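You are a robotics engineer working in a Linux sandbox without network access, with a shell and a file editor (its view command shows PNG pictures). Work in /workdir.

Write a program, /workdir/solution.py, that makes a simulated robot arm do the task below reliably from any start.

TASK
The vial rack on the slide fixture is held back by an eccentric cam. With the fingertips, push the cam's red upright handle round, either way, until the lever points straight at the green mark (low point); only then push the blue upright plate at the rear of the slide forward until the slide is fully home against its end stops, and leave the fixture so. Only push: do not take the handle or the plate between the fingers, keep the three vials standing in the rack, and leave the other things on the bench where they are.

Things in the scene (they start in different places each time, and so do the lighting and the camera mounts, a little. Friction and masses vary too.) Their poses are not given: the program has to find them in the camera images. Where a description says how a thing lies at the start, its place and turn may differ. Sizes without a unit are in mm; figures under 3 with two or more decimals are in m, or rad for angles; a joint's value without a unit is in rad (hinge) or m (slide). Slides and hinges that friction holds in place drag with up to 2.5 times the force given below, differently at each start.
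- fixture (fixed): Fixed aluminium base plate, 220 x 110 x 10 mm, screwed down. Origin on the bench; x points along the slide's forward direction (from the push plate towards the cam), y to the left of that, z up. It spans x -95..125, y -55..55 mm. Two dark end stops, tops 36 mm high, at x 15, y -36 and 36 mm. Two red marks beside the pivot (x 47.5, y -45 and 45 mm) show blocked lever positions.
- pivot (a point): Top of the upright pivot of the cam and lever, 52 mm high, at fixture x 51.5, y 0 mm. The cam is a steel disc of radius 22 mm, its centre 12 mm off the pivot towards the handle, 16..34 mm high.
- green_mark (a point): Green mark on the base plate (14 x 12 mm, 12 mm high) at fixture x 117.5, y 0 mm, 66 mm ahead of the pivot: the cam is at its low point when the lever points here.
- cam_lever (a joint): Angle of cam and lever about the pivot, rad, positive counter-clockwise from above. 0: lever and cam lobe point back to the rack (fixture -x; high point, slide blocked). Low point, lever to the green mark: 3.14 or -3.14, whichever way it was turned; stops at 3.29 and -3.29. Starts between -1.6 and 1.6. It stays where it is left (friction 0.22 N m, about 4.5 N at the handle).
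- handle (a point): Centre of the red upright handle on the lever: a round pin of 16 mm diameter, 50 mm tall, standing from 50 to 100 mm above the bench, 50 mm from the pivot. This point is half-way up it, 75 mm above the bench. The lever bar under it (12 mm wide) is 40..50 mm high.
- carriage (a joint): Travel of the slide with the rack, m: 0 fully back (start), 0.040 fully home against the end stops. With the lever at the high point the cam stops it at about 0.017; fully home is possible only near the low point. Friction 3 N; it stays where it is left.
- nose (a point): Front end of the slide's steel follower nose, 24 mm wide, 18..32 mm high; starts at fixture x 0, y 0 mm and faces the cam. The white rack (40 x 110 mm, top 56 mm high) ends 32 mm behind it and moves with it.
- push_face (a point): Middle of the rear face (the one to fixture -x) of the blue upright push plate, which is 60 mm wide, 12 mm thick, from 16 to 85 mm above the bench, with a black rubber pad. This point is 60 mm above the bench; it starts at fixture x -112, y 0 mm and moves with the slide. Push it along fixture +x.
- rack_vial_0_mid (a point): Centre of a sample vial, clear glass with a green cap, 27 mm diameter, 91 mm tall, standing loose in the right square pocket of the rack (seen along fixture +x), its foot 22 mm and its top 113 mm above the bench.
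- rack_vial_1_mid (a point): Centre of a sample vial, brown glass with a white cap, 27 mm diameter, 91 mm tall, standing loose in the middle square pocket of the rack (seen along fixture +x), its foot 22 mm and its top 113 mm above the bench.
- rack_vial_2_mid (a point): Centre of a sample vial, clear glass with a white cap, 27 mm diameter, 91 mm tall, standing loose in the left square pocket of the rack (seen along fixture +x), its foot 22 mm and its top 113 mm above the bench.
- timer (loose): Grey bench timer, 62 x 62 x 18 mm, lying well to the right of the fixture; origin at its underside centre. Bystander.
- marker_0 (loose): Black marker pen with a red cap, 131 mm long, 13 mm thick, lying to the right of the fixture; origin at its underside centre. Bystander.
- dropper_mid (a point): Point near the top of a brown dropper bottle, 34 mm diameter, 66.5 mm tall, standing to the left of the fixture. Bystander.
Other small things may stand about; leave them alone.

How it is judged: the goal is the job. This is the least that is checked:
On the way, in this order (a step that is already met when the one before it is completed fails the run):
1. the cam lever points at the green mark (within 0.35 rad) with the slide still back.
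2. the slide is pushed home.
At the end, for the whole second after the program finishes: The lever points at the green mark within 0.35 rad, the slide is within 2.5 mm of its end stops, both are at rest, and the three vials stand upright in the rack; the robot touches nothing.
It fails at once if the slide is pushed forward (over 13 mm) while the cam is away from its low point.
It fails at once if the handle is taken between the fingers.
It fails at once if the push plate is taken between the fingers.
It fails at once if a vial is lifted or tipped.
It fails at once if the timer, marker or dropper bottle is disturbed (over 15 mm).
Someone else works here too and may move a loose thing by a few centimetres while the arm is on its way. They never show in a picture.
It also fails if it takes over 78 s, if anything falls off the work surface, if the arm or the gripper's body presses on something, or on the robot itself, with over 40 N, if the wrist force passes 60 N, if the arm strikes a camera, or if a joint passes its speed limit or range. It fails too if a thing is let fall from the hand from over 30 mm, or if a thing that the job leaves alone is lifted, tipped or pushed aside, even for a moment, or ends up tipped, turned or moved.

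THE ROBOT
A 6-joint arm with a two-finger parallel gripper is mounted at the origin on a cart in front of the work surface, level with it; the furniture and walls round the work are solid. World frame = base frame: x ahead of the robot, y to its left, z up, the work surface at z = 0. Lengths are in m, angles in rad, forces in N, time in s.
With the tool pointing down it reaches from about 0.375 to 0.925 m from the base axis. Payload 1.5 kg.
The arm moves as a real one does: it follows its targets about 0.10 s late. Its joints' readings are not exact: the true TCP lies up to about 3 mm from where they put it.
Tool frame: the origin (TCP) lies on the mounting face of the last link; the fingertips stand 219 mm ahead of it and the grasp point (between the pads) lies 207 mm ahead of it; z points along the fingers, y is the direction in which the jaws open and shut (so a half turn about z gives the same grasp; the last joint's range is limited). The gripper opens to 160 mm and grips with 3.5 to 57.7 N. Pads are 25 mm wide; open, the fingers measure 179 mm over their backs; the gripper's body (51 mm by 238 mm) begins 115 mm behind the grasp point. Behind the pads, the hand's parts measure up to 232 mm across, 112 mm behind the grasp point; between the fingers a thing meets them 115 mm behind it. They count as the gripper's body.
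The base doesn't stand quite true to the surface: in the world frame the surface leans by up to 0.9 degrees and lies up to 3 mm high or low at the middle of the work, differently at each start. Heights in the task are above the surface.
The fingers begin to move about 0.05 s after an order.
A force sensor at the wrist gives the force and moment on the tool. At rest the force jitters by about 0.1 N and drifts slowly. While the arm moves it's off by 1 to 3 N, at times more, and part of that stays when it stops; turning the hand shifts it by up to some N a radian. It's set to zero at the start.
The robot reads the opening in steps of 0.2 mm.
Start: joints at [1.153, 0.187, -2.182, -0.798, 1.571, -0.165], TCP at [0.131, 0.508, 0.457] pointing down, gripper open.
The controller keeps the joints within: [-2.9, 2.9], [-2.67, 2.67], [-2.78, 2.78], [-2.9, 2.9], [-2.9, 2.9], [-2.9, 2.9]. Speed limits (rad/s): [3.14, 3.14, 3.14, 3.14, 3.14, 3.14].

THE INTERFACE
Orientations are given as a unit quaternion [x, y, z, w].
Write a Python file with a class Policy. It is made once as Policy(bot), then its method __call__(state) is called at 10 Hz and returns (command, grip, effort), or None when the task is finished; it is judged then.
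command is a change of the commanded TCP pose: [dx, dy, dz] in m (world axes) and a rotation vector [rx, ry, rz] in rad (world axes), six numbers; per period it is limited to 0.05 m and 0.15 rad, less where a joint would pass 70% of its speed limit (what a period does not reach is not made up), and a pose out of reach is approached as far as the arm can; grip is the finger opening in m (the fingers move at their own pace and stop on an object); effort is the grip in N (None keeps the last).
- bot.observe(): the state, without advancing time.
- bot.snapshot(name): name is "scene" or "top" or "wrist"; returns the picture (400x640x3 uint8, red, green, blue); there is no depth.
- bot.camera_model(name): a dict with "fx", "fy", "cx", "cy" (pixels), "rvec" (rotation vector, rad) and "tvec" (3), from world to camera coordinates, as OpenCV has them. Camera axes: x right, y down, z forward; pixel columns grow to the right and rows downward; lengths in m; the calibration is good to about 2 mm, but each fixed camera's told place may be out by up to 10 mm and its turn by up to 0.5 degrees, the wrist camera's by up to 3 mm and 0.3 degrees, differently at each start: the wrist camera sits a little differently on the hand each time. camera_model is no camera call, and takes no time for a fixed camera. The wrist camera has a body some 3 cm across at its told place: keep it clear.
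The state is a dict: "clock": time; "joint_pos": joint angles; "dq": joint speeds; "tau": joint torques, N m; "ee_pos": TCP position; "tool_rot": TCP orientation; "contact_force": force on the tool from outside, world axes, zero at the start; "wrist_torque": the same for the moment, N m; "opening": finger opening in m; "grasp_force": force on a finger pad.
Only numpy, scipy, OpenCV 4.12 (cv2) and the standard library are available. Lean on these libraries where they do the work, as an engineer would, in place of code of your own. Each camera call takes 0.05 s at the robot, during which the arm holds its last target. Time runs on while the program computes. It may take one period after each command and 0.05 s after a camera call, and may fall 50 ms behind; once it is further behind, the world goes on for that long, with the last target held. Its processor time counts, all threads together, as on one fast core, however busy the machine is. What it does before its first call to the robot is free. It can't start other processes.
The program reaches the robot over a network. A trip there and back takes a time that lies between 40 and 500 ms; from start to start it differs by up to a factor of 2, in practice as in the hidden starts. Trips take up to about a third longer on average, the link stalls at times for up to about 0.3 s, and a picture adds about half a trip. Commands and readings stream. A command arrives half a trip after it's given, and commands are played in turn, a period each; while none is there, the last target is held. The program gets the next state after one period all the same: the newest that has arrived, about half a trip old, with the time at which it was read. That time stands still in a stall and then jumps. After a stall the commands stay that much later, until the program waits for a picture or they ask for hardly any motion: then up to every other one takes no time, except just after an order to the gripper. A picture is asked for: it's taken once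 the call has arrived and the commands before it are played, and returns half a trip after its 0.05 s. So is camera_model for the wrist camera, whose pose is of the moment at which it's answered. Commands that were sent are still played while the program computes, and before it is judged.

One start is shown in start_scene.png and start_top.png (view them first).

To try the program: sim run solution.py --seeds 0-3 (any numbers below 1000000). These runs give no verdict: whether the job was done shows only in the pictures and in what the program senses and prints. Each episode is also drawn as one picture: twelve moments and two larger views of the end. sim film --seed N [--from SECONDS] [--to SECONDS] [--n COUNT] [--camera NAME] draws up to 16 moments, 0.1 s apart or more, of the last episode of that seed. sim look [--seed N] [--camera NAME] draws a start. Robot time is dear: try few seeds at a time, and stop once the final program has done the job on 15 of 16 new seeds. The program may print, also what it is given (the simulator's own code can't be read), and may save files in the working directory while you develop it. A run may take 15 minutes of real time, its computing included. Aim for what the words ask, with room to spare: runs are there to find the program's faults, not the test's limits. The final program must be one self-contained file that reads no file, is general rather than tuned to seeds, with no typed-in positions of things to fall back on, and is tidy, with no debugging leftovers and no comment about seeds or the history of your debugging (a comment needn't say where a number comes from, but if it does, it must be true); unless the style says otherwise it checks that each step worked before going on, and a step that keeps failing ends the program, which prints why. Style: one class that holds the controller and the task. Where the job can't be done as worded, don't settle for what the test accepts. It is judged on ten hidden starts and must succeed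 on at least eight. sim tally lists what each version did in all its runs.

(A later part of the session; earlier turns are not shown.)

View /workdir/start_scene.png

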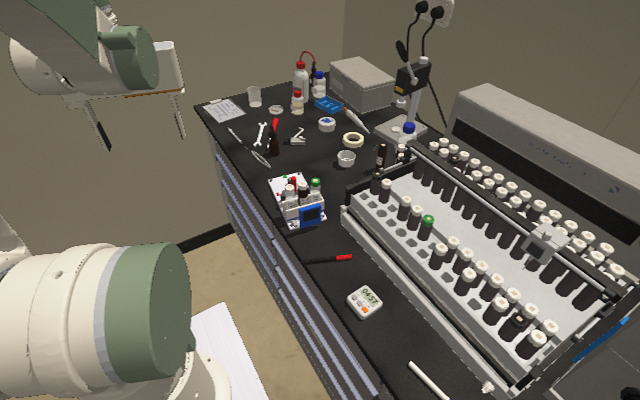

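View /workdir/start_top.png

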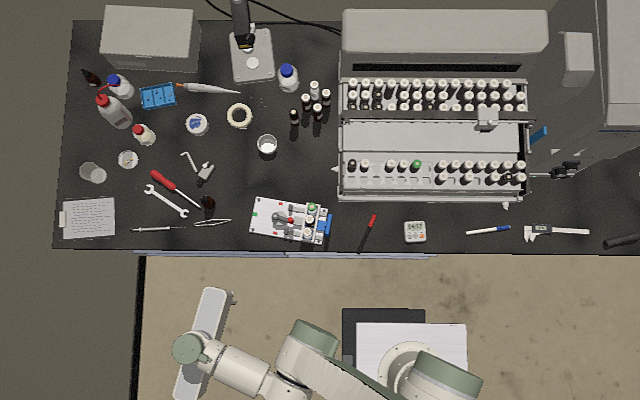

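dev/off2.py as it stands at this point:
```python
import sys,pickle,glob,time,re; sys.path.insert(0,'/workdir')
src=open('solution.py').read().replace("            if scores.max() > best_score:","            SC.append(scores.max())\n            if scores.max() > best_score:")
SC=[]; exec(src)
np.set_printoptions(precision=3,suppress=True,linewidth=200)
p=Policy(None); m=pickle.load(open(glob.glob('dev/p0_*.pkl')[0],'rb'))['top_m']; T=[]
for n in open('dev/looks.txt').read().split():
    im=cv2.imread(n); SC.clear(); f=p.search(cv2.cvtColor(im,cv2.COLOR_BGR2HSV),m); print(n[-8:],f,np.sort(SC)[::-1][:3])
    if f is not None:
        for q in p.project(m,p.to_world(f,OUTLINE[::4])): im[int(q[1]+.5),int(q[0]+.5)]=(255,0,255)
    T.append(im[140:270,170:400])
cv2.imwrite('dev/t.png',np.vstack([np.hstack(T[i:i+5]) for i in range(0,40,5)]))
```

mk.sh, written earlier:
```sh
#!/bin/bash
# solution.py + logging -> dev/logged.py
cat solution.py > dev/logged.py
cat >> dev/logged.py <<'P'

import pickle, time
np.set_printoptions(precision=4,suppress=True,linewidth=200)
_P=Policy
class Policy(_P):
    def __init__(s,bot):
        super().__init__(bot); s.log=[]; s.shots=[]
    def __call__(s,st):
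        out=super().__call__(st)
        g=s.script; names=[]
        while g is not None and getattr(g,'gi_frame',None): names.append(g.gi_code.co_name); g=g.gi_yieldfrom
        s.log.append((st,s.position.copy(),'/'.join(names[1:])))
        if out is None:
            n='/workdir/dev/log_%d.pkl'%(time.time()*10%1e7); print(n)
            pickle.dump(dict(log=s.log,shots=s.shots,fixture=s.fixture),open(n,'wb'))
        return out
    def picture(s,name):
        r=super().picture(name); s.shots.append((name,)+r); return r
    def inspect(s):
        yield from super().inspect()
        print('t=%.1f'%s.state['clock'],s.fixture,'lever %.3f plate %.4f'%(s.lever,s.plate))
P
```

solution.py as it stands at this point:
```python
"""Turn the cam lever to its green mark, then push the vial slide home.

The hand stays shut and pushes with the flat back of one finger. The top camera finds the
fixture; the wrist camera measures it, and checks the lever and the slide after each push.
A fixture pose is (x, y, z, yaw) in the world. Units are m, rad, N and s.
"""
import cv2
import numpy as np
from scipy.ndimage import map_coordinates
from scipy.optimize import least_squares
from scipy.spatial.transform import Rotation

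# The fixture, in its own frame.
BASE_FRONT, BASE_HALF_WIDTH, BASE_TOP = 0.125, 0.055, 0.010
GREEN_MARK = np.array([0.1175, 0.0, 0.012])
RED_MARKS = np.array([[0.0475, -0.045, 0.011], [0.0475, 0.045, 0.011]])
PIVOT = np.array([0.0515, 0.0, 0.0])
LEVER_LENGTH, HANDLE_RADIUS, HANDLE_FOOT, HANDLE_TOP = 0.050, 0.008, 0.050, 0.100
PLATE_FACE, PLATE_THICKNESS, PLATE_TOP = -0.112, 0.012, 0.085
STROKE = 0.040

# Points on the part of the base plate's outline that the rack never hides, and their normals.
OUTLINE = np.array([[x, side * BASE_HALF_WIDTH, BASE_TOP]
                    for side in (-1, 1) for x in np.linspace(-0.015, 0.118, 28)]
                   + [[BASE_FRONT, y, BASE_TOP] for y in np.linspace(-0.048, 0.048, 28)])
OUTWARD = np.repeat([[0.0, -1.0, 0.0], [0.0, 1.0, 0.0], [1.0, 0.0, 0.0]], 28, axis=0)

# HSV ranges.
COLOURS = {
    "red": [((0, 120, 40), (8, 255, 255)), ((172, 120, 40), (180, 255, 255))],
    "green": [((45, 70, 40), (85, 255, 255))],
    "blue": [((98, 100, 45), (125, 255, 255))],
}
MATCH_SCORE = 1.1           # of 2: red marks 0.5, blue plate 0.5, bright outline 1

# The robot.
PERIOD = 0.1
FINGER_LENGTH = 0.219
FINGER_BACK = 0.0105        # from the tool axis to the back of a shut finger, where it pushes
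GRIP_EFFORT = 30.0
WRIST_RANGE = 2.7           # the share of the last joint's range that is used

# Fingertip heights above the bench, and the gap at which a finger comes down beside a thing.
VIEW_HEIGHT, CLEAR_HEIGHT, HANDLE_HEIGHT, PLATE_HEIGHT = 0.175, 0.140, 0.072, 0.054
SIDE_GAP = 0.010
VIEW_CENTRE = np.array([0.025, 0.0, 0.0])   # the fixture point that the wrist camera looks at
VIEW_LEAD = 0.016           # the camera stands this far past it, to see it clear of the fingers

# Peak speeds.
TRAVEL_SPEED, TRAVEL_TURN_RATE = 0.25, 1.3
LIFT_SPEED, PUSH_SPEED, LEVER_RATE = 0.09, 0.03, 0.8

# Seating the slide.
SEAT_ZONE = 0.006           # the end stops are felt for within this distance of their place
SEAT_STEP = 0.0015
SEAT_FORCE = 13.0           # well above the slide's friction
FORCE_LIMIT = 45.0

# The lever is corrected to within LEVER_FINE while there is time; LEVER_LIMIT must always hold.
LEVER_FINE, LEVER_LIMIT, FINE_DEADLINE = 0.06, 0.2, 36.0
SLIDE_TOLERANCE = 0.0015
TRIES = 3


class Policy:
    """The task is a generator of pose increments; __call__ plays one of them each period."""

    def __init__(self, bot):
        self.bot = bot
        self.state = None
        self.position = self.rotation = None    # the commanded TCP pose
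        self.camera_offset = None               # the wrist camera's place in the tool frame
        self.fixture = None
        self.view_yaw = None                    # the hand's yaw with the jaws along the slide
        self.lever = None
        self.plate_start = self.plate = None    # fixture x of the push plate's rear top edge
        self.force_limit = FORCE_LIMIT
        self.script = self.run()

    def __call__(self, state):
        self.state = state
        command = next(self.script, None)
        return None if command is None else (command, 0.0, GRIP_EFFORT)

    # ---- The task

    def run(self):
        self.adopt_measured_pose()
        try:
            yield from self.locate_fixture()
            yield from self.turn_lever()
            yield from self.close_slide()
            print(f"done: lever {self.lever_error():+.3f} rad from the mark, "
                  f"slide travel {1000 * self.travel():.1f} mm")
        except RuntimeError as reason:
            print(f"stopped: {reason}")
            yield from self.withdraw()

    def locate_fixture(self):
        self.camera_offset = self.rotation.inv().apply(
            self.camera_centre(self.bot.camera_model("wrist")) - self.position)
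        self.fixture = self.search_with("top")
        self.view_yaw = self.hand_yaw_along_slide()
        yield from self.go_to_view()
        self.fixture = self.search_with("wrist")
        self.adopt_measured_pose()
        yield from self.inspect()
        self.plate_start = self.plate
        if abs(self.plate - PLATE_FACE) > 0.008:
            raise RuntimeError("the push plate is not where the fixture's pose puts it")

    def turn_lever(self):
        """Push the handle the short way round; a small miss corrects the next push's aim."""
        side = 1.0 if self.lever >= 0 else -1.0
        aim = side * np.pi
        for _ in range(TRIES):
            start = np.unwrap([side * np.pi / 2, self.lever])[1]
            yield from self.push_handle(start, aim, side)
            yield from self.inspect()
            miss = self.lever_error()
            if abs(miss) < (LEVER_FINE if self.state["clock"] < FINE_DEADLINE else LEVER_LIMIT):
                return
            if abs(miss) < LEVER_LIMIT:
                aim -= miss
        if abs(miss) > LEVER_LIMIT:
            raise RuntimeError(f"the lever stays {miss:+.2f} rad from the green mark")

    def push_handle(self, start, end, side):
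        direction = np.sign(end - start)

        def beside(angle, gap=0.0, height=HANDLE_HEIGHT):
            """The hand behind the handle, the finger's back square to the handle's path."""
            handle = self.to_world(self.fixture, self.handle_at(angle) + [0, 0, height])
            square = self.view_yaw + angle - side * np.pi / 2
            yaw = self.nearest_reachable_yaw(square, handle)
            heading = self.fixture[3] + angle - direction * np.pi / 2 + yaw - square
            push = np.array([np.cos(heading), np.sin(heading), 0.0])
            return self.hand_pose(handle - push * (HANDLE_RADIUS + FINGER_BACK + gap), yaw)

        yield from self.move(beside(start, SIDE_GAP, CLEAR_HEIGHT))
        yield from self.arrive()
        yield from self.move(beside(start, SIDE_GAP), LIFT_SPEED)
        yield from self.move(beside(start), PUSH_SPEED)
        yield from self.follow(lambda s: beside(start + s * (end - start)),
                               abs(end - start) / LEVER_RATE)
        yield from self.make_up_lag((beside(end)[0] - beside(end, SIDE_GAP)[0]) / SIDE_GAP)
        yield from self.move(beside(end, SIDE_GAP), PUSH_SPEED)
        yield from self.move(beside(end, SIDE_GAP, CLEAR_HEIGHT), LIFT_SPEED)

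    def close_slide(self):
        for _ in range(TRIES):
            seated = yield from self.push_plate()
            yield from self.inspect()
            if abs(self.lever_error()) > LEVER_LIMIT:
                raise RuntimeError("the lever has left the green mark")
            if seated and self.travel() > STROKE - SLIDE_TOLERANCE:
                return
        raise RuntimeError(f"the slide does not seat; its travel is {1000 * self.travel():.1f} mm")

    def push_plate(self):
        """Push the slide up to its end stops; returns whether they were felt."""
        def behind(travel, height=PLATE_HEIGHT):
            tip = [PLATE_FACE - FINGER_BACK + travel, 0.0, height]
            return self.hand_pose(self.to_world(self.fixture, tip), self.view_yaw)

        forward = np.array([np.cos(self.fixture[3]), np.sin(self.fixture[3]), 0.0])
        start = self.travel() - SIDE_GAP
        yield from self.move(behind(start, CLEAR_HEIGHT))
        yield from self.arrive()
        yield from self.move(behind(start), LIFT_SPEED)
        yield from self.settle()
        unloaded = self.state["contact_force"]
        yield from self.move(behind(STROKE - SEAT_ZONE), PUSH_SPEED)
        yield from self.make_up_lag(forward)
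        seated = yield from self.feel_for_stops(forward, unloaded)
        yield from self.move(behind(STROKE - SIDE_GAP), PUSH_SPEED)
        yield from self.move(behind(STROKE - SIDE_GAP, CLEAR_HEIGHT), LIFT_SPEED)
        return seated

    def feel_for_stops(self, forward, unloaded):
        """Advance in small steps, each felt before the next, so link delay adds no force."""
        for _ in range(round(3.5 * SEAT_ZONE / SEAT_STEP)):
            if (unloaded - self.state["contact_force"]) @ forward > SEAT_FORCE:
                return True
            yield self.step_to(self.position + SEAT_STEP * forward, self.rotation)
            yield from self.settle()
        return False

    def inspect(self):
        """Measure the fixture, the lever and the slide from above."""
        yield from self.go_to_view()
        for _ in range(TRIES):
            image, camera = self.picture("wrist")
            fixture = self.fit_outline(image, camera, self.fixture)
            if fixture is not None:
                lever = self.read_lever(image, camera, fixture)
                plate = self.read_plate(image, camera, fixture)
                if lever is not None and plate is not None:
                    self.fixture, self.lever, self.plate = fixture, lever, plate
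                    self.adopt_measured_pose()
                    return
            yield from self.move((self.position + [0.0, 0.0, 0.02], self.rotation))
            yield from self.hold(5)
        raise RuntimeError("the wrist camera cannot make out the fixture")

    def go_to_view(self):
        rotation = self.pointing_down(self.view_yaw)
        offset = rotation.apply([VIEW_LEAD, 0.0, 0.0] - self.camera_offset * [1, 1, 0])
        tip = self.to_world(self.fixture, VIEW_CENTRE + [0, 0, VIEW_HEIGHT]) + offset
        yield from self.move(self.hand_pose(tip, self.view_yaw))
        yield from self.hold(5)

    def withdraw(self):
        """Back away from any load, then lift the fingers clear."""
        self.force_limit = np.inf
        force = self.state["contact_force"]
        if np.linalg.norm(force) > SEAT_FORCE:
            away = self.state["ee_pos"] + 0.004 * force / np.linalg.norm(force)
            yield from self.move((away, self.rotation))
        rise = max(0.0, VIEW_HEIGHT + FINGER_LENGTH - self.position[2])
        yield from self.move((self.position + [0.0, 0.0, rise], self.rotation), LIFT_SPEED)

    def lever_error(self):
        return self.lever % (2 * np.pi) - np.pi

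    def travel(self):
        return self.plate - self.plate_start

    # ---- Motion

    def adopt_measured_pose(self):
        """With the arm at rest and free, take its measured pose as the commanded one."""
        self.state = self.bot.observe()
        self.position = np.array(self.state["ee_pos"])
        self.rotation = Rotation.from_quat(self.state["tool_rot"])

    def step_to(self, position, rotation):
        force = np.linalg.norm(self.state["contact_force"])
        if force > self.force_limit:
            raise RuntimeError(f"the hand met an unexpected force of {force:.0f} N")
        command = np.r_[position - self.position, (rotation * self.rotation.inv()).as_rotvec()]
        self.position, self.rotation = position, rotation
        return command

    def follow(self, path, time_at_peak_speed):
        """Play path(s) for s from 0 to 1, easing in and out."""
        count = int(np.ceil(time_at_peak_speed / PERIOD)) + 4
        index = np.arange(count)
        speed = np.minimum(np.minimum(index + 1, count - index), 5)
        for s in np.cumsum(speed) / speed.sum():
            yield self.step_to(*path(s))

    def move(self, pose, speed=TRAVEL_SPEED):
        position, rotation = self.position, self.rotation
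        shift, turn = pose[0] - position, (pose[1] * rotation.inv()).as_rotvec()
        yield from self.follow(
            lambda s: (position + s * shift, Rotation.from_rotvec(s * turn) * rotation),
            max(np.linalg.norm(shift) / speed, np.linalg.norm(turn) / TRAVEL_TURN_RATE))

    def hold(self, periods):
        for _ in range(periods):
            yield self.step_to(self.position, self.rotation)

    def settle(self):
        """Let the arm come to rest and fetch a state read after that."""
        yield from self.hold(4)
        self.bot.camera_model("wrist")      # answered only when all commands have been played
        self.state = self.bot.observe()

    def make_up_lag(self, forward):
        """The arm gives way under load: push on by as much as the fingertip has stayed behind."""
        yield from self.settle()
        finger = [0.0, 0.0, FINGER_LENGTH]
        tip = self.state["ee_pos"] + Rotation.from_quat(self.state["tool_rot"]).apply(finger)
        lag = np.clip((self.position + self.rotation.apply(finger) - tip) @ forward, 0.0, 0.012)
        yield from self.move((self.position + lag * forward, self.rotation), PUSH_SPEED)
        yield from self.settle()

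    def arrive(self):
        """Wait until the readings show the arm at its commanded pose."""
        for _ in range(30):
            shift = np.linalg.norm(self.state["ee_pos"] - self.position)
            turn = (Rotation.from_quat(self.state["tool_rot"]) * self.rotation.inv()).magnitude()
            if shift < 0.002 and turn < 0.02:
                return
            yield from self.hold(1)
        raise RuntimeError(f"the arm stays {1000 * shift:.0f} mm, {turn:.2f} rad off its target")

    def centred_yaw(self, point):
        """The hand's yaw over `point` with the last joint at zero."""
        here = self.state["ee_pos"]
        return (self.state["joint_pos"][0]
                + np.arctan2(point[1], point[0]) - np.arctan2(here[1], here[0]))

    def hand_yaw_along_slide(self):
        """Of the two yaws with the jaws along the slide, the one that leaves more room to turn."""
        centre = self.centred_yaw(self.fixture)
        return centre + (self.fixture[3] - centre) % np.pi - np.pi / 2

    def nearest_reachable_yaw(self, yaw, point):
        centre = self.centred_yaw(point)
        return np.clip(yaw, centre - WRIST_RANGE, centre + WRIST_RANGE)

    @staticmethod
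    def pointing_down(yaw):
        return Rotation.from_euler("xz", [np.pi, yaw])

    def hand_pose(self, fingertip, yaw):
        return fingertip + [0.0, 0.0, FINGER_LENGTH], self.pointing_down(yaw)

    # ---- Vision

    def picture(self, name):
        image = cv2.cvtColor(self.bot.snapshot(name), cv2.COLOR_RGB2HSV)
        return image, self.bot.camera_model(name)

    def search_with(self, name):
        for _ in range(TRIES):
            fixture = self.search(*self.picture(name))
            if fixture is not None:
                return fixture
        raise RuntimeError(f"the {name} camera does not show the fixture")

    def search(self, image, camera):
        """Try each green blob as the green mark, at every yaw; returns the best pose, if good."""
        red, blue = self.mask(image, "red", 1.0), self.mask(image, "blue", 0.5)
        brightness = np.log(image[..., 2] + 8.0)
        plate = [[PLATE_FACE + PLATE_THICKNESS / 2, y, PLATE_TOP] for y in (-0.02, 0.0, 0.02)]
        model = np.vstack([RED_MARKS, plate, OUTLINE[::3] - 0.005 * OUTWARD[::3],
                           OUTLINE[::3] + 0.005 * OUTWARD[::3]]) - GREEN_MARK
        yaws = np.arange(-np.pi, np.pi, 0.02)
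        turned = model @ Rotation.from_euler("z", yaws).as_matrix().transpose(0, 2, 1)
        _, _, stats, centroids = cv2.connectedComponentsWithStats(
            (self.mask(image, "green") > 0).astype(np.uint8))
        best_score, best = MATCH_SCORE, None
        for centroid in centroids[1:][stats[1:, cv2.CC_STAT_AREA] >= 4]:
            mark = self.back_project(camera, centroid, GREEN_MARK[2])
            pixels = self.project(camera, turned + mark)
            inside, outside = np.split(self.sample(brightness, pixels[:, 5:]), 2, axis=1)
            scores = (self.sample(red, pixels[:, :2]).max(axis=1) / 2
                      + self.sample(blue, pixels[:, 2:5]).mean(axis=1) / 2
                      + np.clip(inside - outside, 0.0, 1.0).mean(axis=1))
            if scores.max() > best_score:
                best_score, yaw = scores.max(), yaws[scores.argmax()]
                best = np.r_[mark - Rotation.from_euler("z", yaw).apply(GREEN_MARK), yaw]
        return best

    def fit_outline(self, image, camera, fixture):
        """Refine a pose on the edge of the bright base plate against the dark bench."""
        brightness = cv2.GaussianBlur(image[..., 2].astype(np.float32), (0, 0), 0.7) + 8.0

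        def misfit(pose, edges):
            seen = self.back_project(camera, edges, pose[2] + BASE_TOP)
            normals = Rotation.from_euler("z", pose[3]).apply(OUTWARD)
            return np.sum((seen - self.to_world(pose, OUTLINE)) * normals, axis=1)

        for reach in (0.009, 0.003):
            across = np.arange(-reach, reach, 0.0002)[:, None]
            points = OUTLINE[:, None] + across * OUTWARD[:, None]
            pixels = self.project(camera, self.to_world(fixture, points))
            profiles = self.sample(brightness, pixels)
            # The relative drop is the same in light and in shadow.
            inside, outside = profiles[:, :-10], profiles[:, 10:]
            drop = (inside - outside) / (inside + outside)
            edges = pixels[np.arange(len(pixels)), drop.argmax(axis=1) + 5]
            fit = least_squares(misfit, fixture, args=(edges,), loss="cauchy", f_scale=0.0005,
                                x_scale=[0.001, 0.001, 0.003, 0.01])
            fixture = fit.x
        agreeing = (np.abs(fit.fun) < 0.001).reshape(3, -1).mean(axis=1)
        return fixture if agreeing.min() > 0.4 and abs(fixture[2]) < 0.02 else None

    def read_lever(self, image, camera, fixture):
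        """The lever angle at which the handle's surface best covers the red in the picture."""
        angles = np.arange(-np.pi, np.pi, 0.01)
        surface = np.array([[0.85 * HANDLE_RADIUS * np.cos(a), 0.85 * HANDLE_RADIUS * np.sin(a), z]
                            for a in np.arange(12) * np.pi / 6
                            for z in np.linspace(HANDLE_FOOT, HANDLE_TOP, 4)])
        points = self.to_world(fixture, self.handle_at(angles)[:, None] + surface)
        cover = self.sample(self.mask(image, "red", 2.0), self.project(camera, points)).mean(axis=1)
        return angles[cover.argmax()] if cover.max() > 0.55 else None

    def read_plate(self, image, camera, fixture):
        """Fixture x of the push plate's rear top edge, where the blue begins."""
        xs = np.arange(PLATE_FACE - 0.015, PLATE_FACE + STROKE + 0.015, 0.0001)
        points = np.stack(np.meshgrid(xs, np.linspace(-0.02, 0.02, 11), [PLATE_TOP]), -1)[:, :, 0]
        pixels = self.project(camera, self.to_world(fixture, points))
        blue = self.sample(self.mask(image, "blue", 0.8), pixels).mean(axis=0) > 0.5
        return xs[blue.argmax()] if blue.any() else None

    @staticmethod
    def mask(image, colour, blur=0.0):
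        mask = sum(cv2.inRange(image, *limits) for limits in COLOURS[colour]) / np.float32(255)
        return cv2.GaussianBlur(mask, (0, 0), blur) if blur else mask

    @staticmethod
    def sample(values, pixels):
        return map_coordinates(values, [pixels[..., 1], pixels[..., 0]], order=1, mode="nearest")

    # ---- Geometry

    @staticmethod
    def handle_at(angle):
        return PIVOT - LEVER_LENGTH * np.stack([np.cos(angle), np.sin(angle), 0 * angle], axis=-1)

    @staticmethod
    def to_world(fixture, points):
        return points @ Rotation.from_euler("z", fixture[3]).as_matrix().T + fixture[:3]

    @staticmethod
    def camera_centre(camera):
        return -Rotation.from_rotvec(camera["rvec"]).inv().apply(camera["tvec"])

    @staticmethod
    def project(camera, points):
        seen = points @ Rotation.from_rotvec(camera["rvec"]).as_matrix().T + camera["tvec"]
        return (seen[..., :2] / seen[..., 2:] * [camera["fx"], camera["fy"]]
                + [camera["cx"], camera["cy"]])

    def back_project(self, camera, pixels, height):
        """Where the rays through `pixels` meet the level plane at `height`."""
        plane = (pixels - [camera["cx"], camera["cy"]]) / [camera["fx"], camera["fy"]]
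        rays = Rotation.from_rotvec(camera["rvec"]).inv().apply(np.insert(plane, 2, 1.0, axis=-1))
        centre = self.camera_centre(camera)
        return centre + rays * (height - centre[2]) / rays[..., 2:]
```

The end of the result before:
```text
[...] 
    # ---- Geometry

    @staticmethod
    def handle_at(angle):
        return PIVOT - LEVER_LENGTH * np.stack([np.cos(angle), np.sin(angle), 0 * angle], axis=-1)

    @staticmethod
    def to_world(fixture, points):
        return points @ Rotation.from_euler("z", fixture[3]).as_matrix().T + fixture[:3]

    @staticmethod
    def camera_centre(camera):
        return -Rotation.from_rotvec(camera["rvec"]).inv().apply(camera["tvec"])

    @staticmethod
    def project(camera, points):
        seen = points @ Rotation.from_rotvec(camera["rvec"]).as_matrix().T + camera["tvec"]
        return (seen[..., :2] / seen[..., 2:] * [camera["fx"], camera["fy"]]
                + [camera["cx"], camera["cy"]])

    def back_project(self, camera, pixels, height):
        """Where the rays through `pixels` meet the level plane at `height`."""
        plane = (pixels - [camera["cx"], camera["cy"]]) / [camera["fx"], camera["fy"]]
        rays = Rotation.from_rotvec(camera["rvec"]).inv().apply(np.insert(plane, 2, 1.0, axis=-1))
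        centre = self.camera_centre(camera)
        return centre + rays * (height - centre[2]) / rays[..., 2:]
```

```bash
cd /workdir; python3 - <<'E'
s=open('solution.py').read()
def rep(a,b):
    global s
    assert s.count(a)==1,a
    s=s.replace(a,b)
rep('''        direction = np.sign(end - start)
''','''        """Carry the handle from angle `start` to `end`; the mark lies at `side` * pi."""
        direction = np.sign(side * np.pi - start)
''')
rep("FINGER_BACK = 0.0105        # from the tool axis to the back of a shut finger, where it pushes","FINGER_BACK = 0.0095        # from the tool axis to the back of a shut finger")
rep("# the share of the last joint's range that is used","# the last joint is kept within about this angle")
rep("# Points on the part of the base plate's outline that the rack never hides, and their normals.","# Points on the base plate's two sides and front edge, ahead of the rack, and their normals.")
open('solution.py','w').write(s)
E
cat > dev/off3.py <<'E'
import sys,pickle,glob
src=open('solution.py').read()
src=src.replace("        return fixture if agreeing","        M['agree']=agreeing.min()\n        return fixture if agreeing").replace("        return angles[cover","        M['cover']=cover.max()\n        return angles[cover").replace("        return best\n","        M['score']=best_score\n        return best\n")
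M={}; exec(src); p=Policy(None)
np.set_printoptions(precision=4,suppress=True,linewidth=200)
for gain in (1,.6,1.4):
  rows=[];sc=[]
  for n in sorted(glob.glob('dev/log_*.pkl')):
    d=pickle.load(open(n,'rb'))
    for i,(nm,h,m) in enumerate(d['shots']):
        g=cv2.cvtColor(np.clip(cv2.cvtColor(h,cv2.COLOR_HSV2RGB)*float(gain),0,255).astype(np.uint8),cv2.COLOR_RGB2HSV)
        if i<2: f=p.search(g,m); sc.append(M['score']); continue
        f0=p.fit_outline(h,m,d['fixture']); l0=p.read_lever(h,m,f0); p0=p.read_plate(h,m,f0)
        f=p.fit_outline(g,m,d['fixture']+[.002,-.002,.004,.015]); l=p.read_lever(g,m,f); q=p.read_plate(g,m,f)
        rows.append([M['agree'],M['cover'],np.abs(f-f0)[:3].max(),abs(np.sin(l-l0)),abs(q-p0)])
  rows=np.array(rows); print(gain,len(rows),'min score',min(sc),'min agree,cover',rows[:,:2].min(0),'max dpose,dlever,dplate',rows[:,2:].max(0))
E
python3 dev/off3.py
```

```text
1 26 min score 1.7464201146038016 min agree,cover [0.7857 0.79  ] max dpose,dlever,dplate [0.0002 0.01   0.0001]
0.6 26 min score 1.742582615773658 min agree,cover [0.7857 0.7377] max dpose,dlever,dplate [0.0002 0.01   0.0002]
1.4 26 min score 1.7454527963429523 min agree,cover [0.7857 0.7897] max dpose,dlever,dplate [0.0015 0.01   0.0009]
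```

```bash
cd /workdir; sim run solution.py --seeds 5000-5007
```

```text
seed 5000: ran (9.93 s)
  peaks (forces smoothed over 0.04 s; joint_speed as a share of its limit): {'wrist_N': 0.84, 'joint_speed': 0.3}
  printed:
    stopped: the wrist camera cannot make out the fixture
seed 5001: ran (32.98 s)
  peaks (forces smoothed over 0.04 s; joint_speed as a share of its limit): {'wrist_N': 25.4, 'joint_speed': 0.4}
  printed:
    done: lever +0.040 rad from the mark, slide travel 39.6 mm
seed 5002: ran (34.86 s)
  peaks (forces smoothed over 0.04 s; joint_speed as a share of its limit): {'wrist_N': 28.7, 'joint_speed': 0.41}
  printed:
    done: lever +0.030 rad from the mark, slide travel 40.1 mm
seed 5003: ran (32.67 s)
  peaks (forces smoothed over 0.04 s; joint_speed as a share of its limit): {'wrist_N': 21.0, 'joint_speed': 0.42}
  printed:
    done: lever +0.070 rad from the mark, slide travel 40.3 mm
seed 5004: ran (31.53 s)
  peaks (forces smoothed over 0.04 s; joint_speed as a share of its limit): {'wrist_N': 25.82, 'joint_speed': 0.39}
  printed:
    done: lever +0.050 rad from the mark, slide travel 39.8 mm
seed 5005: ran (32.57 s)
  peaks (forces smoothed over 0.04 s; joint_speed as a share of its limit): {'wrist_N': 22.0, 'joint_speed': 0.4}
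  printed:
    done: lever -0.013 rad from the mark, slide travel 40.0 mm
seed 5006: ran (44.41 s)
  peaks (forces smoothed over 0.04 s; joint_speed as a share of its limit): {'wrist_N': 26.18, 'joint_speed': 0.43}
  printed:
    done: lever -0.013 rad from the mark, slide travel 40.0 mm
seed 5007: ran (30.87 s)
  peaks (forces smoothed over 0.04 s; joint_speed as a share of its limit): {'wrist_N': 19.11, 'joint_speed': 0.41}
  printed:
    done: lever +0.020 rad from the mark, slide travel 40.4 mm
seed 5000 drawn, picture: /workdir/pics/film_19_5000.png
seed 5001 drawn, picture: /workdir/pics/film_19_5001.png
seed 5002 drawn, picture: /workdir/pics/film_19_5002.png
seed 5003 drawn, picture: /workdir/pics/film_19_5003.png
seed 5004 drawn, picture: /workdir/pics/film_19_5004.png
seed 5005 drawn, picture: /workdir/pics/film_19_5005.png
seed 5006 drawn, picture: /workdir/pics/film_19_5006.png
seed 5007 drawn, picture: /workdir/pics/film_19_5007.png
8 run
```

View /workdir/pics/film_19_5000.png

```bash
cd /workdir; bash dev/mk.sh; sim run dev/logged.py --seeds 5000
```

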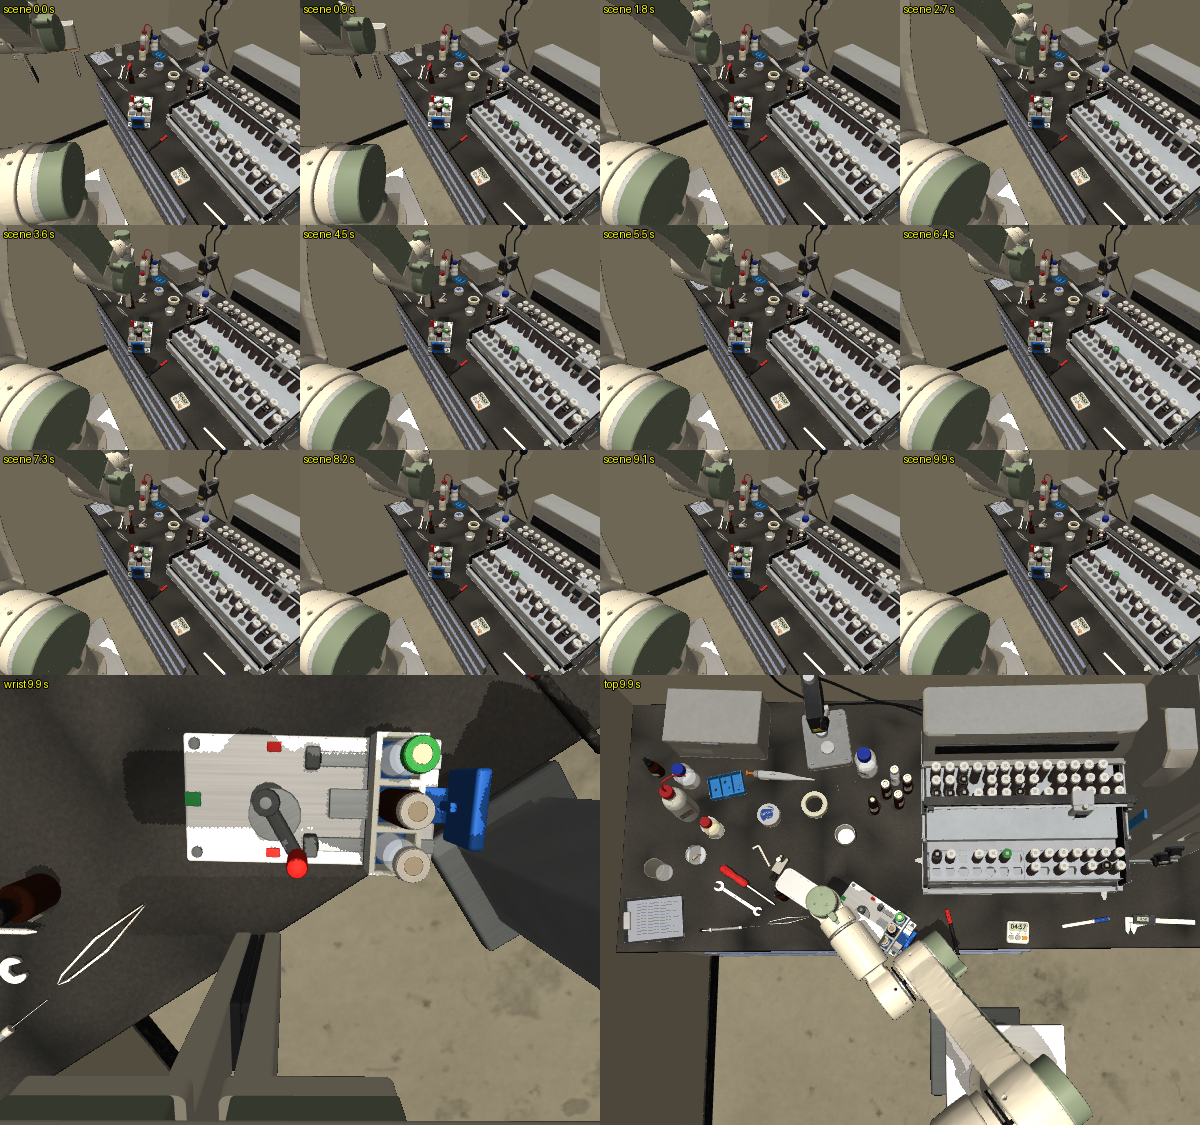

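```text
seed 5000: ran (9.93 s)
  peaks (forces smoothed over 0.04 s; joint_speed as a share of its limit): {'wrist_N': 0.84, 'joint_speed': 0.3}
  printed:
    stopped: the wrist camera cannot make out the fixture
    /workdir/dev/log_2252601.pkl
seed 5000 drawn, picture: /workdir/pics/film_20_5000.png
1 run
```

```bash
cd /workdir; cat > dev/off4.py <<'E'
import sys,pickle,glob
src=open('solution.py').read()
src=src.replace("        return fixture if agreeing","        M['agree']=agreeing; M['f']=fixture; M['e']=edges\n        return fixture if agreeing").replace("        return angles[cover","        M['cover']=cover.max()\n        return angles[cover").replace("        return best\n","        M['score']=best_score\n        return best\n")
M={}; exec(src); p=Policy(None)
np.set_printoptions(precision=4,suppress=True,linewidth=200)
d=pickle.load(open(sys.argv[1],'rb')); print(d['fixture'])
for nm,h,m in d['shots'][1:]:
    print('search',p.search(h,m),M['score'])
    p.fit_outline(h,m,d['fixture']); f=M['f']; print(f,M['agree'],p.read_lever(h,m,f),M['cover'],p.read_plate(h,m,f))
nm,h,m=d['shots'][2]; p.fit_outline(h,m,d['fixture'])
im=cv2.resize(cv2.cvtColor(h,cv2.COLOR_HSV2BGR),None,fx=3,fy=3,interpolation=cv2.INTER_NEAREST)
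for q in M['e']: cv2.circle(im,tuple((q*3+1.5).astype(int)),2,(255,0,255),-1)
for q in p.project(m,p.to_world(d['fixture'],OUTLINE)): cv2.circle(im,tuple((q*3+1.5).astype(int)),2,(0,255,255),-1)
cv2.imwrite('dev/t.png',im[:750,450:1750])
E
python3 dev/off4.py dev/log_2252601.pkl
```

View /workdir/dev/t.png

```text
[0.4308 0.3417 0.     0.9584]
search [0.4308 0.3417 0.     0.9584] 1.931137795508434
[ 0.4308  0.3428 -0.0065  0.9542] [1.     0.9286 1.    ] None 0.43905464 -0.11260000000000159
search [0.4322 0.34   0.     0.9784] 1.9256077122546327
[ 0.4303  0.3425 -0.0065  0.9553] [1.     0.8929 1.    ] None 0.47575212 -0.11240000000000161
search [0.4324 0.3399 0.     0.9784] 1.9243632272077755
[ 0.4304  0.3425 -0.0065  0.9546] [1.     0.8571 1.    ] None 0.548253 -0.11230000000000162
search [0.4304 0.3412 0.     0.9584] 1.9112698163004724
[ 0.4303  0.3424 -0.0067  0.9548] [1.     0.8929 1.    ] None 0.48771355 -0.11230000000000162
```

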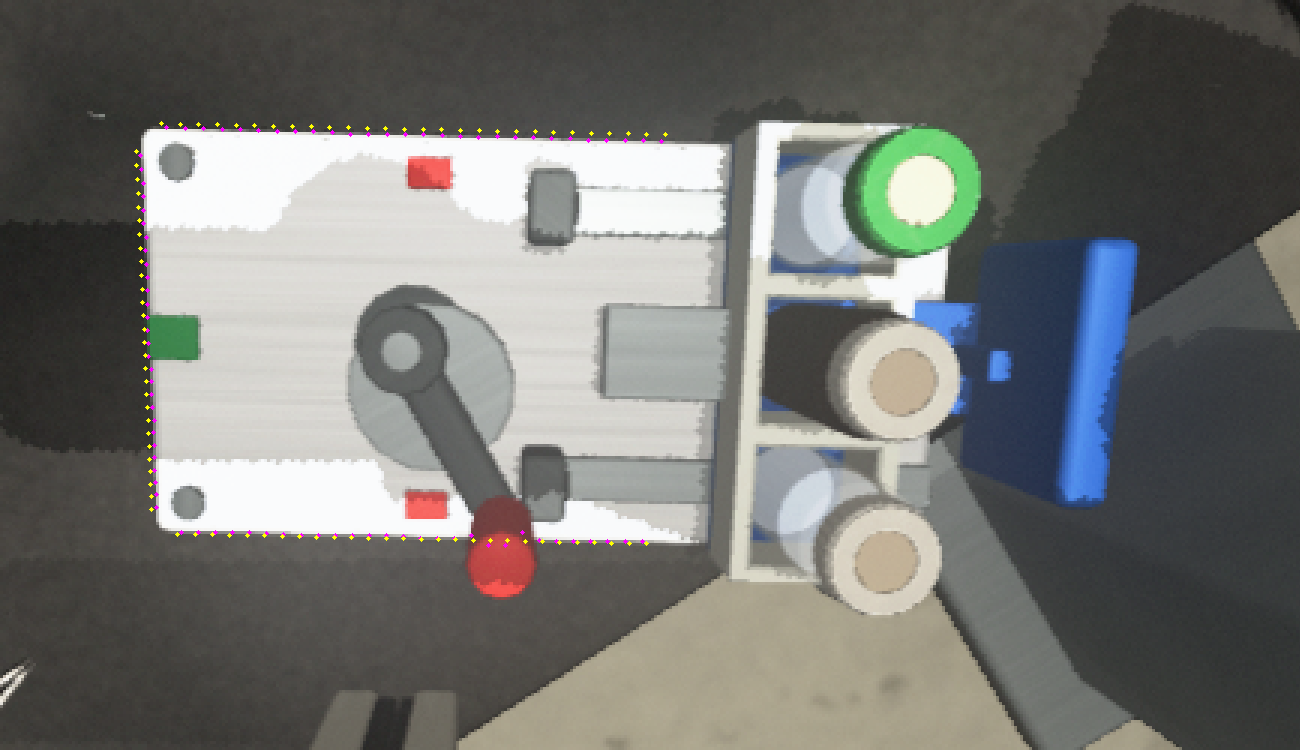

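```bash
cd /workdir; cat > dev/off5.py <<'E'
import sys,pickle,glob
exec(open('solution.py').read()); p=Policy(None)
np.set_printoptions(precision=0,suppress=True,linewidth=200)
for n in sorted(glob.glob('dev/log_*.pkl')):
    d=pickle.load(open(n,'rb')); nm,h,m=d['shots'][2]; f=p.fit_outline(h,m,d['fixture']); l=p.read_lever(h,m,f) or -1.04
    def hsv(P):
        q=np.round(p.project(m,p.to_world(f,np.array(P)))).astype(int); return h[q[1],q[0]]
    H=p.handle_at(np.float64(l)); u=(H-PIVOT)/.05
    print(n[-11:],'top',hsv(H+[0,0,.1]),'side',hsv(H-.008*u+[0,0,.06]),'green',hsv(GREEN_MARK),'blue',hsv([-.107,0,.085]),hsv([-.1,.02,.07]),'vial',hsv([-.0385,0,.07]),'plate',hsv([.09,.02,.01]),'bench',hsv([.14,0,0]), 'dark',np.percentile(h[...,2],.5))
E
python3 dev/off5.py
```

```text
2243053.pkl top [  1 194 122] side [110  14  56] green [ 65 123 209] blue [110 187 105] [110 200  88] vial [  2 188  19] plate [ 23   4 245] bench [18 21 61] dark 15.0
2248058.pkl top [  1 193 242] side [  2 193  99] green [ 66 142 199] blue [109 182 130] [109 185  99] vial [  2 158  21] plate [ 26   8 245] bench [24 24 54] dark 21.0
2248072.pkl top [  1 201 127] side [  1 198  94] green [ 67 141 194] blue [109 188 206] [109 191  95] vial [ 11 179  27] plate [ 30   6 240] bench [21 26 69] dark 12.0
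2248100.pkl top [  1 180 167] side [  1  76 107] green [ 65 130 188] blue [109 184 219] [111 122  88] vial [13 32 71] plate [ 15   6 238] bench [15 24 65] dark 32.0
2249121.pkl top [  1 195 222] side [178 128  78] green [ 66 145 195] blue [110 195 209] [110 193  74] vial [  5 187  15] plate [ 90   4 231] bench [15 27 56] dark 11.0
2249475.pkl top [  1 193 226] side [ 4 72 57] green [ 66 147 167] blue [110 184 227] [110 191  72] vial [  9 221  15] plate [ 16  12 237] bench [23 20 50] dark 14.0
2250253.pkl top [  1 193 226] side [ 4 72 57] green [ 66 147 167] blue [110 184 227] [110 191  72] vial [  9 221  15] plate [ 16  12 237] bench [23 20 50] dark 14.0
2252601.pkl top [  1 160 196] side [  0  71 104] green [ 67 135 132] blue [109 171 232] [110 121  76] vial [10 12 65] plate [ 20   7 215] bench [18 25 51] dark 22.0
```

```bash
cd /workdir; python3 - <<'E'
s=open('solution.py').read()
def rep(a,b):
    global s
    assert s.count(a)==1,a
    s=s.replace(a,b)
rep("# HSV ranges.","# HSV ranges, wide in saturation because glare washes out shaded faces.")
rep("[((0, 120, 40), (8, 255, 255)), ((172, 120, 40), (180, 255, 255))]","[((0, 55, 45), (8, 255, 255)), ((172, 55, 45), (180, 255, 255))]")
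rep("(45, 70, 40)","(45, 55, 40)"); rep("(98, 100, 45)","(98, 85, 45)"); rep("cover.max() > 0.55","cover.max() > 0.4")
open('solution.py','w').write(s)
s=open('dev/off3.py').read()
s=s.replace("M['cover']=cover.max()","M['cover']=cover.max(); M['second']=cover[np.cos(angles-angles[cover.argmax()])<.85].max()")
s=s.replace("for gain in (1,.6,1.4)","for gain,haze in ((1,0),(.6,0),(1.4,0),(.85,35),(.8,60))").replace("*float(gain),","*float(gain)+haze+np.random.normal(0,2,h.shape),").replace("abs(q-p0)]","abs(q-p0),M['second']]").replace("print(gain,","print(gain,haze,").replace("dplate'","dplate,second'")
open('dev/off3.py','w').write(s)
E
python3 dev/off3.py; python3 dev/off2.py | awk '{print $(NF-2),$(NF-1)}' | tr -d '[]' | tr '\n' ';'; python3 dev/off2.py | grep -c None
```

```text
1 0 29 min score 1.8440784300609492 min agree,cover [0.8214 0.8275] max dpose,dlever,dplate,second [0.0002 0.01   0.0002 0.1633]
0.6 0 29 min score 1.8294937888166976 min agree,cover [0.7857 0.5359] max dpose,dlever,dplate,second [0.0002 0.01   0.0003 0.1669]
1.4 0 29 min score 1.7516256074660734 min agree,cover [0.7857 0.83  ] max dpose,dlever,dplate,second [0.0015 0.01   0.0009 0.1726]
0.85 35 29 min score 1.7009320569714248 min agree,cover [0.8214 0.815 ] max dpose,dlever,dplate,second [0.0009 0.01   0.0006 0.1647]
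0.8 60 29 min score 1.533952773822932 min agree,cover [0.7857 0.7892] max dpose,dlever,dplate,second [0.0013 0.01   0.0008 0.1677]
1.649 0.455;1.827 0.394;1.816 0.333;1.805 0.696;1.651 0.696;1.801 0.396;1.708 0.477;1.828 0.413;1.844 0.425;1.69 0.478;1.852 0.498;1.835 0.727;1.967 0.335;0.413 0.27;1.793 0.366;1.776 0.376;1.731 0.36;1.868 0.447;1.857 0.463;1.777 0.456;1.668 0.407;1.863 0.374;1.593 0.713;1.776 0.689;1.772 0.385;1.756 0.377;1.743 0.833;1.806 0.384;1.865 0.521;1.557 0.594;1.763 0.454;1.832 0.403;1.73 0.731;1.874 0.375;1.799 0.437;1.84 0.347;1.865 0.552;1.719 0.695;1.673 0.635;1.751 0.454;0
```

```bash
cd /workdir; sim run solution.py --seeds 5000 | grep -v drawn; sim run solution.py --seeds 7100-7107 | grep -v -e drawn -e printed
```

```text
seed 5000: ran (32.67 s)
  peaks (forces smoothed over 0.04 s; joint_speed as a share of its limit): {'wrist_N': 29.94, 'joint_speed': 0.4}
  printed:
    done: lever +0.030 rad from the mark, slide travel 40.2 mm
1 run
seed 7100: ran (33.09 s)
  peaks (forces smoothed over 0.04 s; joint_speed as a share of its limit): {'wrist_N': 22.65, 'joint_speed': 0.4}
    done: lever +0.040 rad from the mark, slide travel 40.2 mm
seed 7101: ran (31.89 s)
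  peaks (forces smoothed over 0.04 s; joint_speed as a share of its limit): {'wrist_N': 26.56, 'joint_speed': 0.41}
    done: lever +0.030 rad from the mark, slide travel 39.9 mm
seed 7102: ran (32.58 s)
  peaks (forces smoothed over 0.04 s; joint_speed as a share of its limit): {'wrist_N': 24.24, 'joint_speed': 0.4}
    done: lever +0.050 rad from the mark, slide travel 40.1 mm
seed 7103: ran (41.11 s)
  peaks (forces smoothed over 0.04 s; joint_speed as a share of its limit): {'wrist_N': 23.9, 'joint_speed': 0.4}
    done: lever -0.013 rad from the mark, slide travel 39.5 mm
seed 7104: ran (45.95 s)
  peaks (forces smoothed over 0.04 s; joint_speed as a share of its limit): {'wrist_N': 22.31, 'joint_speed': 0.4}
    done: lever -0.013 rad from the mark, slide travel 40.2 mm
seed 7105: ran (33.19 s)
  peaks (forces smoothed over 0.04 s; joint_speed as a share of its limit): {'wrist_N': 19.53, 'joint_speed': 0.41}
    done: lever +0.020 rad from the mark, slide travel 40.5 mm
seed 7106: ran (31.1 s)
  peaks (forces smoothed over 0.04 s; joint_speed as a share of its limit): {'wrist_N': 24.45, 'joint_speed': 0.4}
    done: lever +0.020 rad from the mark, slide travel 39.7 mm
seed 7107: ran (32.29 s)
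  peaks (forces smoothed over 0.04 s; joint_speed as a share of its limit): {'wrist_N': 21.25, 'joint_speed': 0.39}
    done: lever +0.000 rad from the mark, slide travel 39.6 mm
8 run
```

```bash
cd /workdir; sim run solution.py --seeds 7108-7115 | grep -v -e drawn -e printed; python3 - <<'E'
import cv2,glob,numpy as np
W=[];T=[]
for s in range(7100,7116):
    im=cv2.imread(glob.glob(f'pics/film_*_{s}.png')[0])
    W.append(im[700:920,130:500])
    a=im[60:225,70:230]; b=im[510:675,970:1130]; T.append(np.hstack([a,b]))
g=lambda L:np.vstack([np.hstack(L[i:i+4]) for i in range(0,16,4)])
cv2.imwrite('dev/t.png',g(W)); cv2.imwrite('dev/s.png',cv2.resize(g(T),None,fx=1.4,fy=1.4,interpolation=cv2.INTER_CUBIC))
E
sim tally
```

View /workdir/dev/t.png

View /workdir/dev/s.png

```text
seed 7108: ran (35.1 s)
  peaks (forces smoothed over 0.04 s; joint_speed as a share of its limit): {'wrist_N': 22.34, 'joint_speed': 0.4}
    done: lever -0.013 rad from the mark, slide travel 40.9 mm
seed 7109: ran (31.58 s)
  peaks (forces smoothed over 0.04 s; joint_speed as a share of its limit): {'wrist_N': 19.61, 'joint_speed': 0.41}
    done: lever +0.030 rad from the mark, slide travel 39.8 mm
seed 7110: ran (32.01 s)
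  peaks (forces smoothed over 0.04 s; joint_speed as a share of its limit): {'wrist_N': 24.94, 'joint_speed': 0.39}
    done: lever +0.010 rad from the mark, slide travel 40.1 mm
seed 7111: ran (32.07 s)
  peaks (forces smoothed over 0.04 s; joint_speed as a share of its limit): {'wrist_N': 21.27, 'joint_speed': 0.4}
    done: lever +0.060 rad from the mark, slide travel 40.0 mm
seed 7112: ran (32.22 s)
  peaks (forces smoothed over 0.04 s; joint_speed as a share of its limit): {'wrist_N': 24.65, 'joint_speed': 0.39}
    done: lever -0.013 rad from the mark, slide travel 40.3 mm
seed 7113: ran (34.03 s)
  peaks (forces smoothed over 0.04 s; joint_speed as a share of its limit): {'wrist_N': 29.11, 'joint_speed': 0.41}
    done: lever +0.010 rad from the mark, slide travel 40.4 mm
seed 7114: ran (32.07 s)
  peaks (forces smoothed over 0.04 s; joint_speed as a share of its limit): {'wrist_N': 27.56, 'joint_speed': 0.4}
    done: lever +0.000 rad from the mark, slide travel 40.1 mm
seed 7115: ran (44.3 s)
  peaks (forces smoothed over 0.04 s; joint_speed as a share of its limit): {'wrist_N': 23.39, 'joint_speed': 0.4}
    done: lever -0.013 rad from the mark, slide travel 41.2 mm
8 run
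version 1, dev/probe0.py: 1 runs, on seeds 2; peak wrist force 0 N, highest fall 0 mm, largest shift of a thing to be left alone 0 mm
version 2, dev/probe1.py: 2 runs, on seeds 2-3; peak wrist force 2 N, highest fall 0 mm, largest shift of a thing to be left alone 0 mm
version 3, dev/logged.py: 1 runs, on seeds 2; peak wrist force 19 N, highest fall 0 mm, largest shift of a thing to be left alone 0 mm
version 4, dev/logged.py: 4 runs, on seeds 106,112,126,131; peak wrist force 26 N, highest fall 0 mm, largest shift of a thing to be left alone 0 mm
version 5, dev/inj_under.py: 1 runs, on seeds 107; peak wrist force 17 N, highest fall 0 mm, largest shift of a thing to be left alone 0 mm
version 6, dev/inj_over.py: 1 runs, on seeds 101; peak wrist force 21 N, highest fall 0 mm, largest shift of a thing to be left alone 0 mm
version 7, dev/inj_over.py: 1 runs, on seeds 101; peak wrist force 23 N, highest fall 0 mm, largest shift of a thing to be left alone 0 mm
version 8, solution.py: 8 runs, on seeds 5000-5007; peak wrist force 29 N, highest fall 0 mm, largest shift of a thing to be left alone 0 mm
version 9, dev/logged.py: 1 runs, on seeds 5000; peak wrist force 1 N, highest fall 0 mm, largest shift of a thing to be left alone 0 mm
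version 10, solution.py as it stands: 17 runs, on seeds 5000,7100-7115; peak wrist force 30 N, highest fall 0 mm, largest shift of a thing to be left alone 0 mm
```

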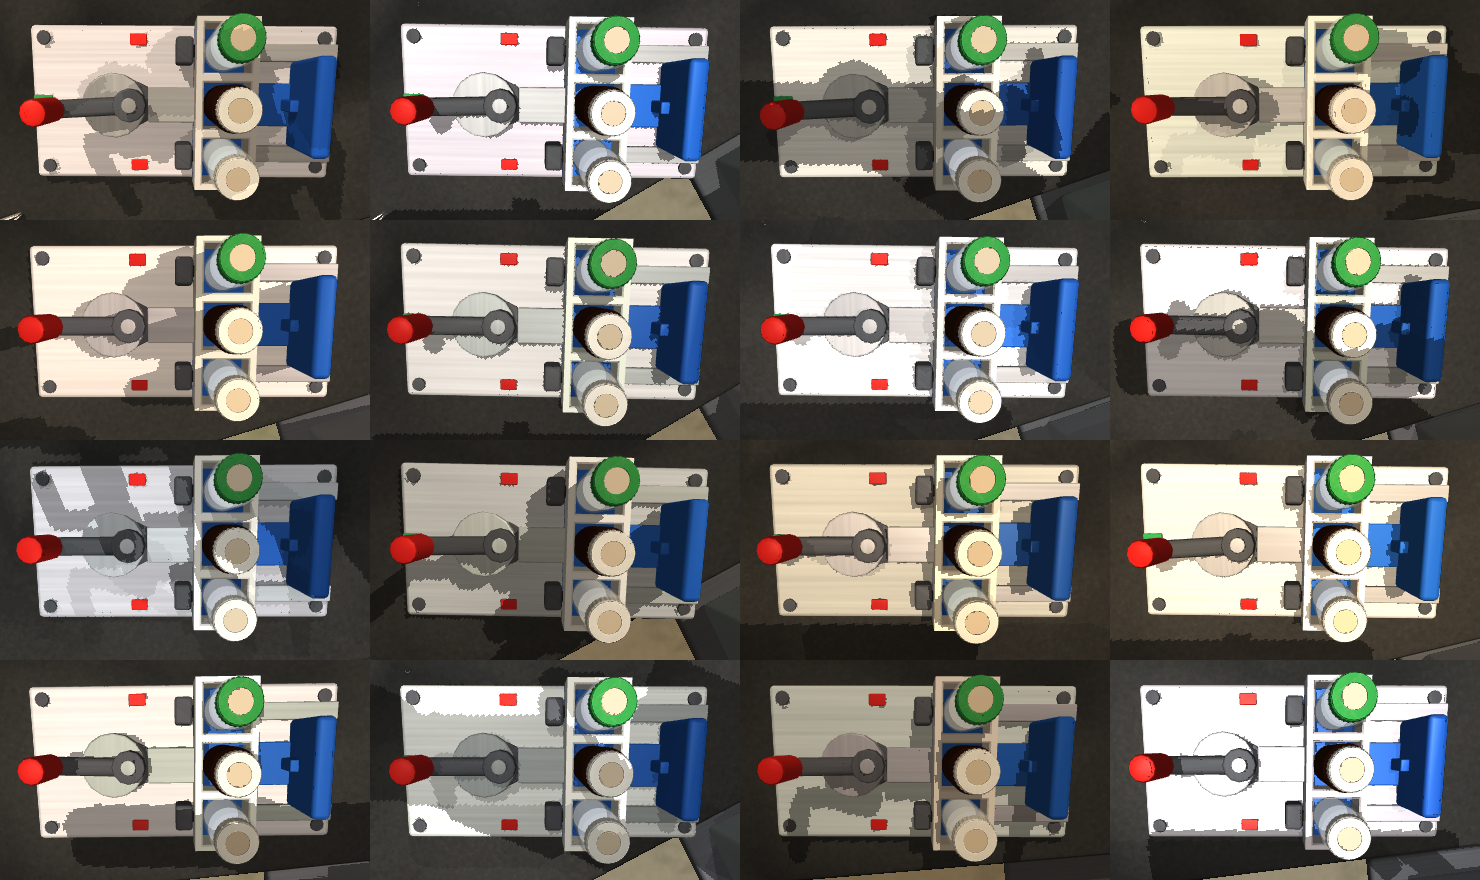

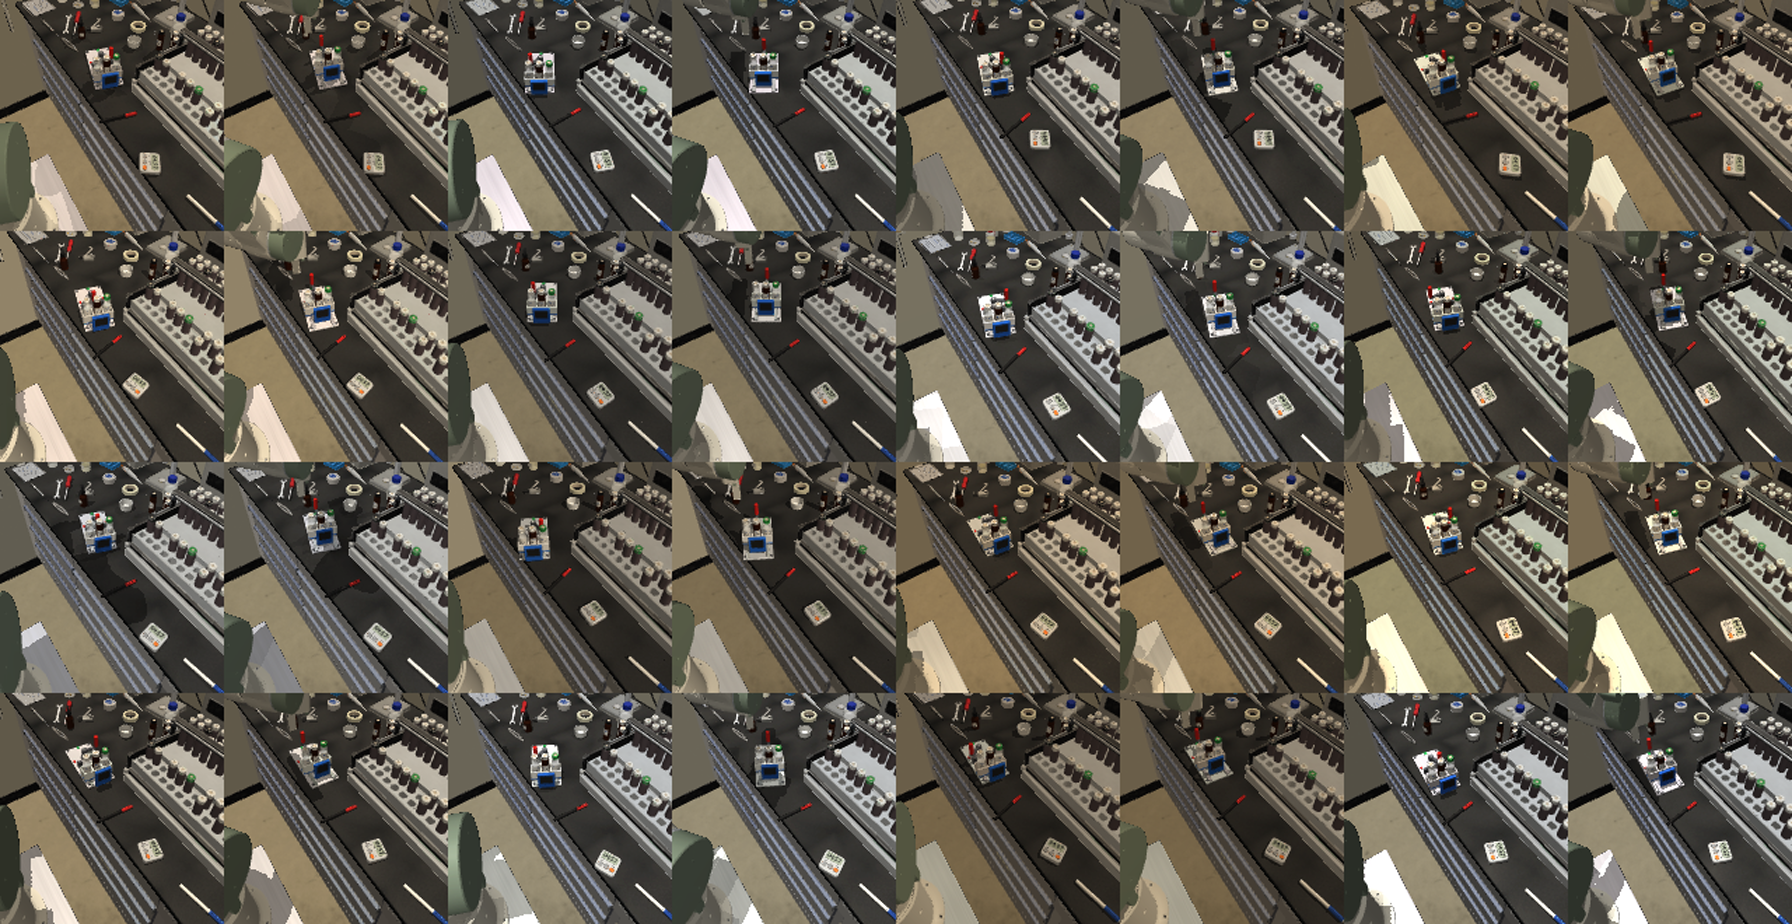

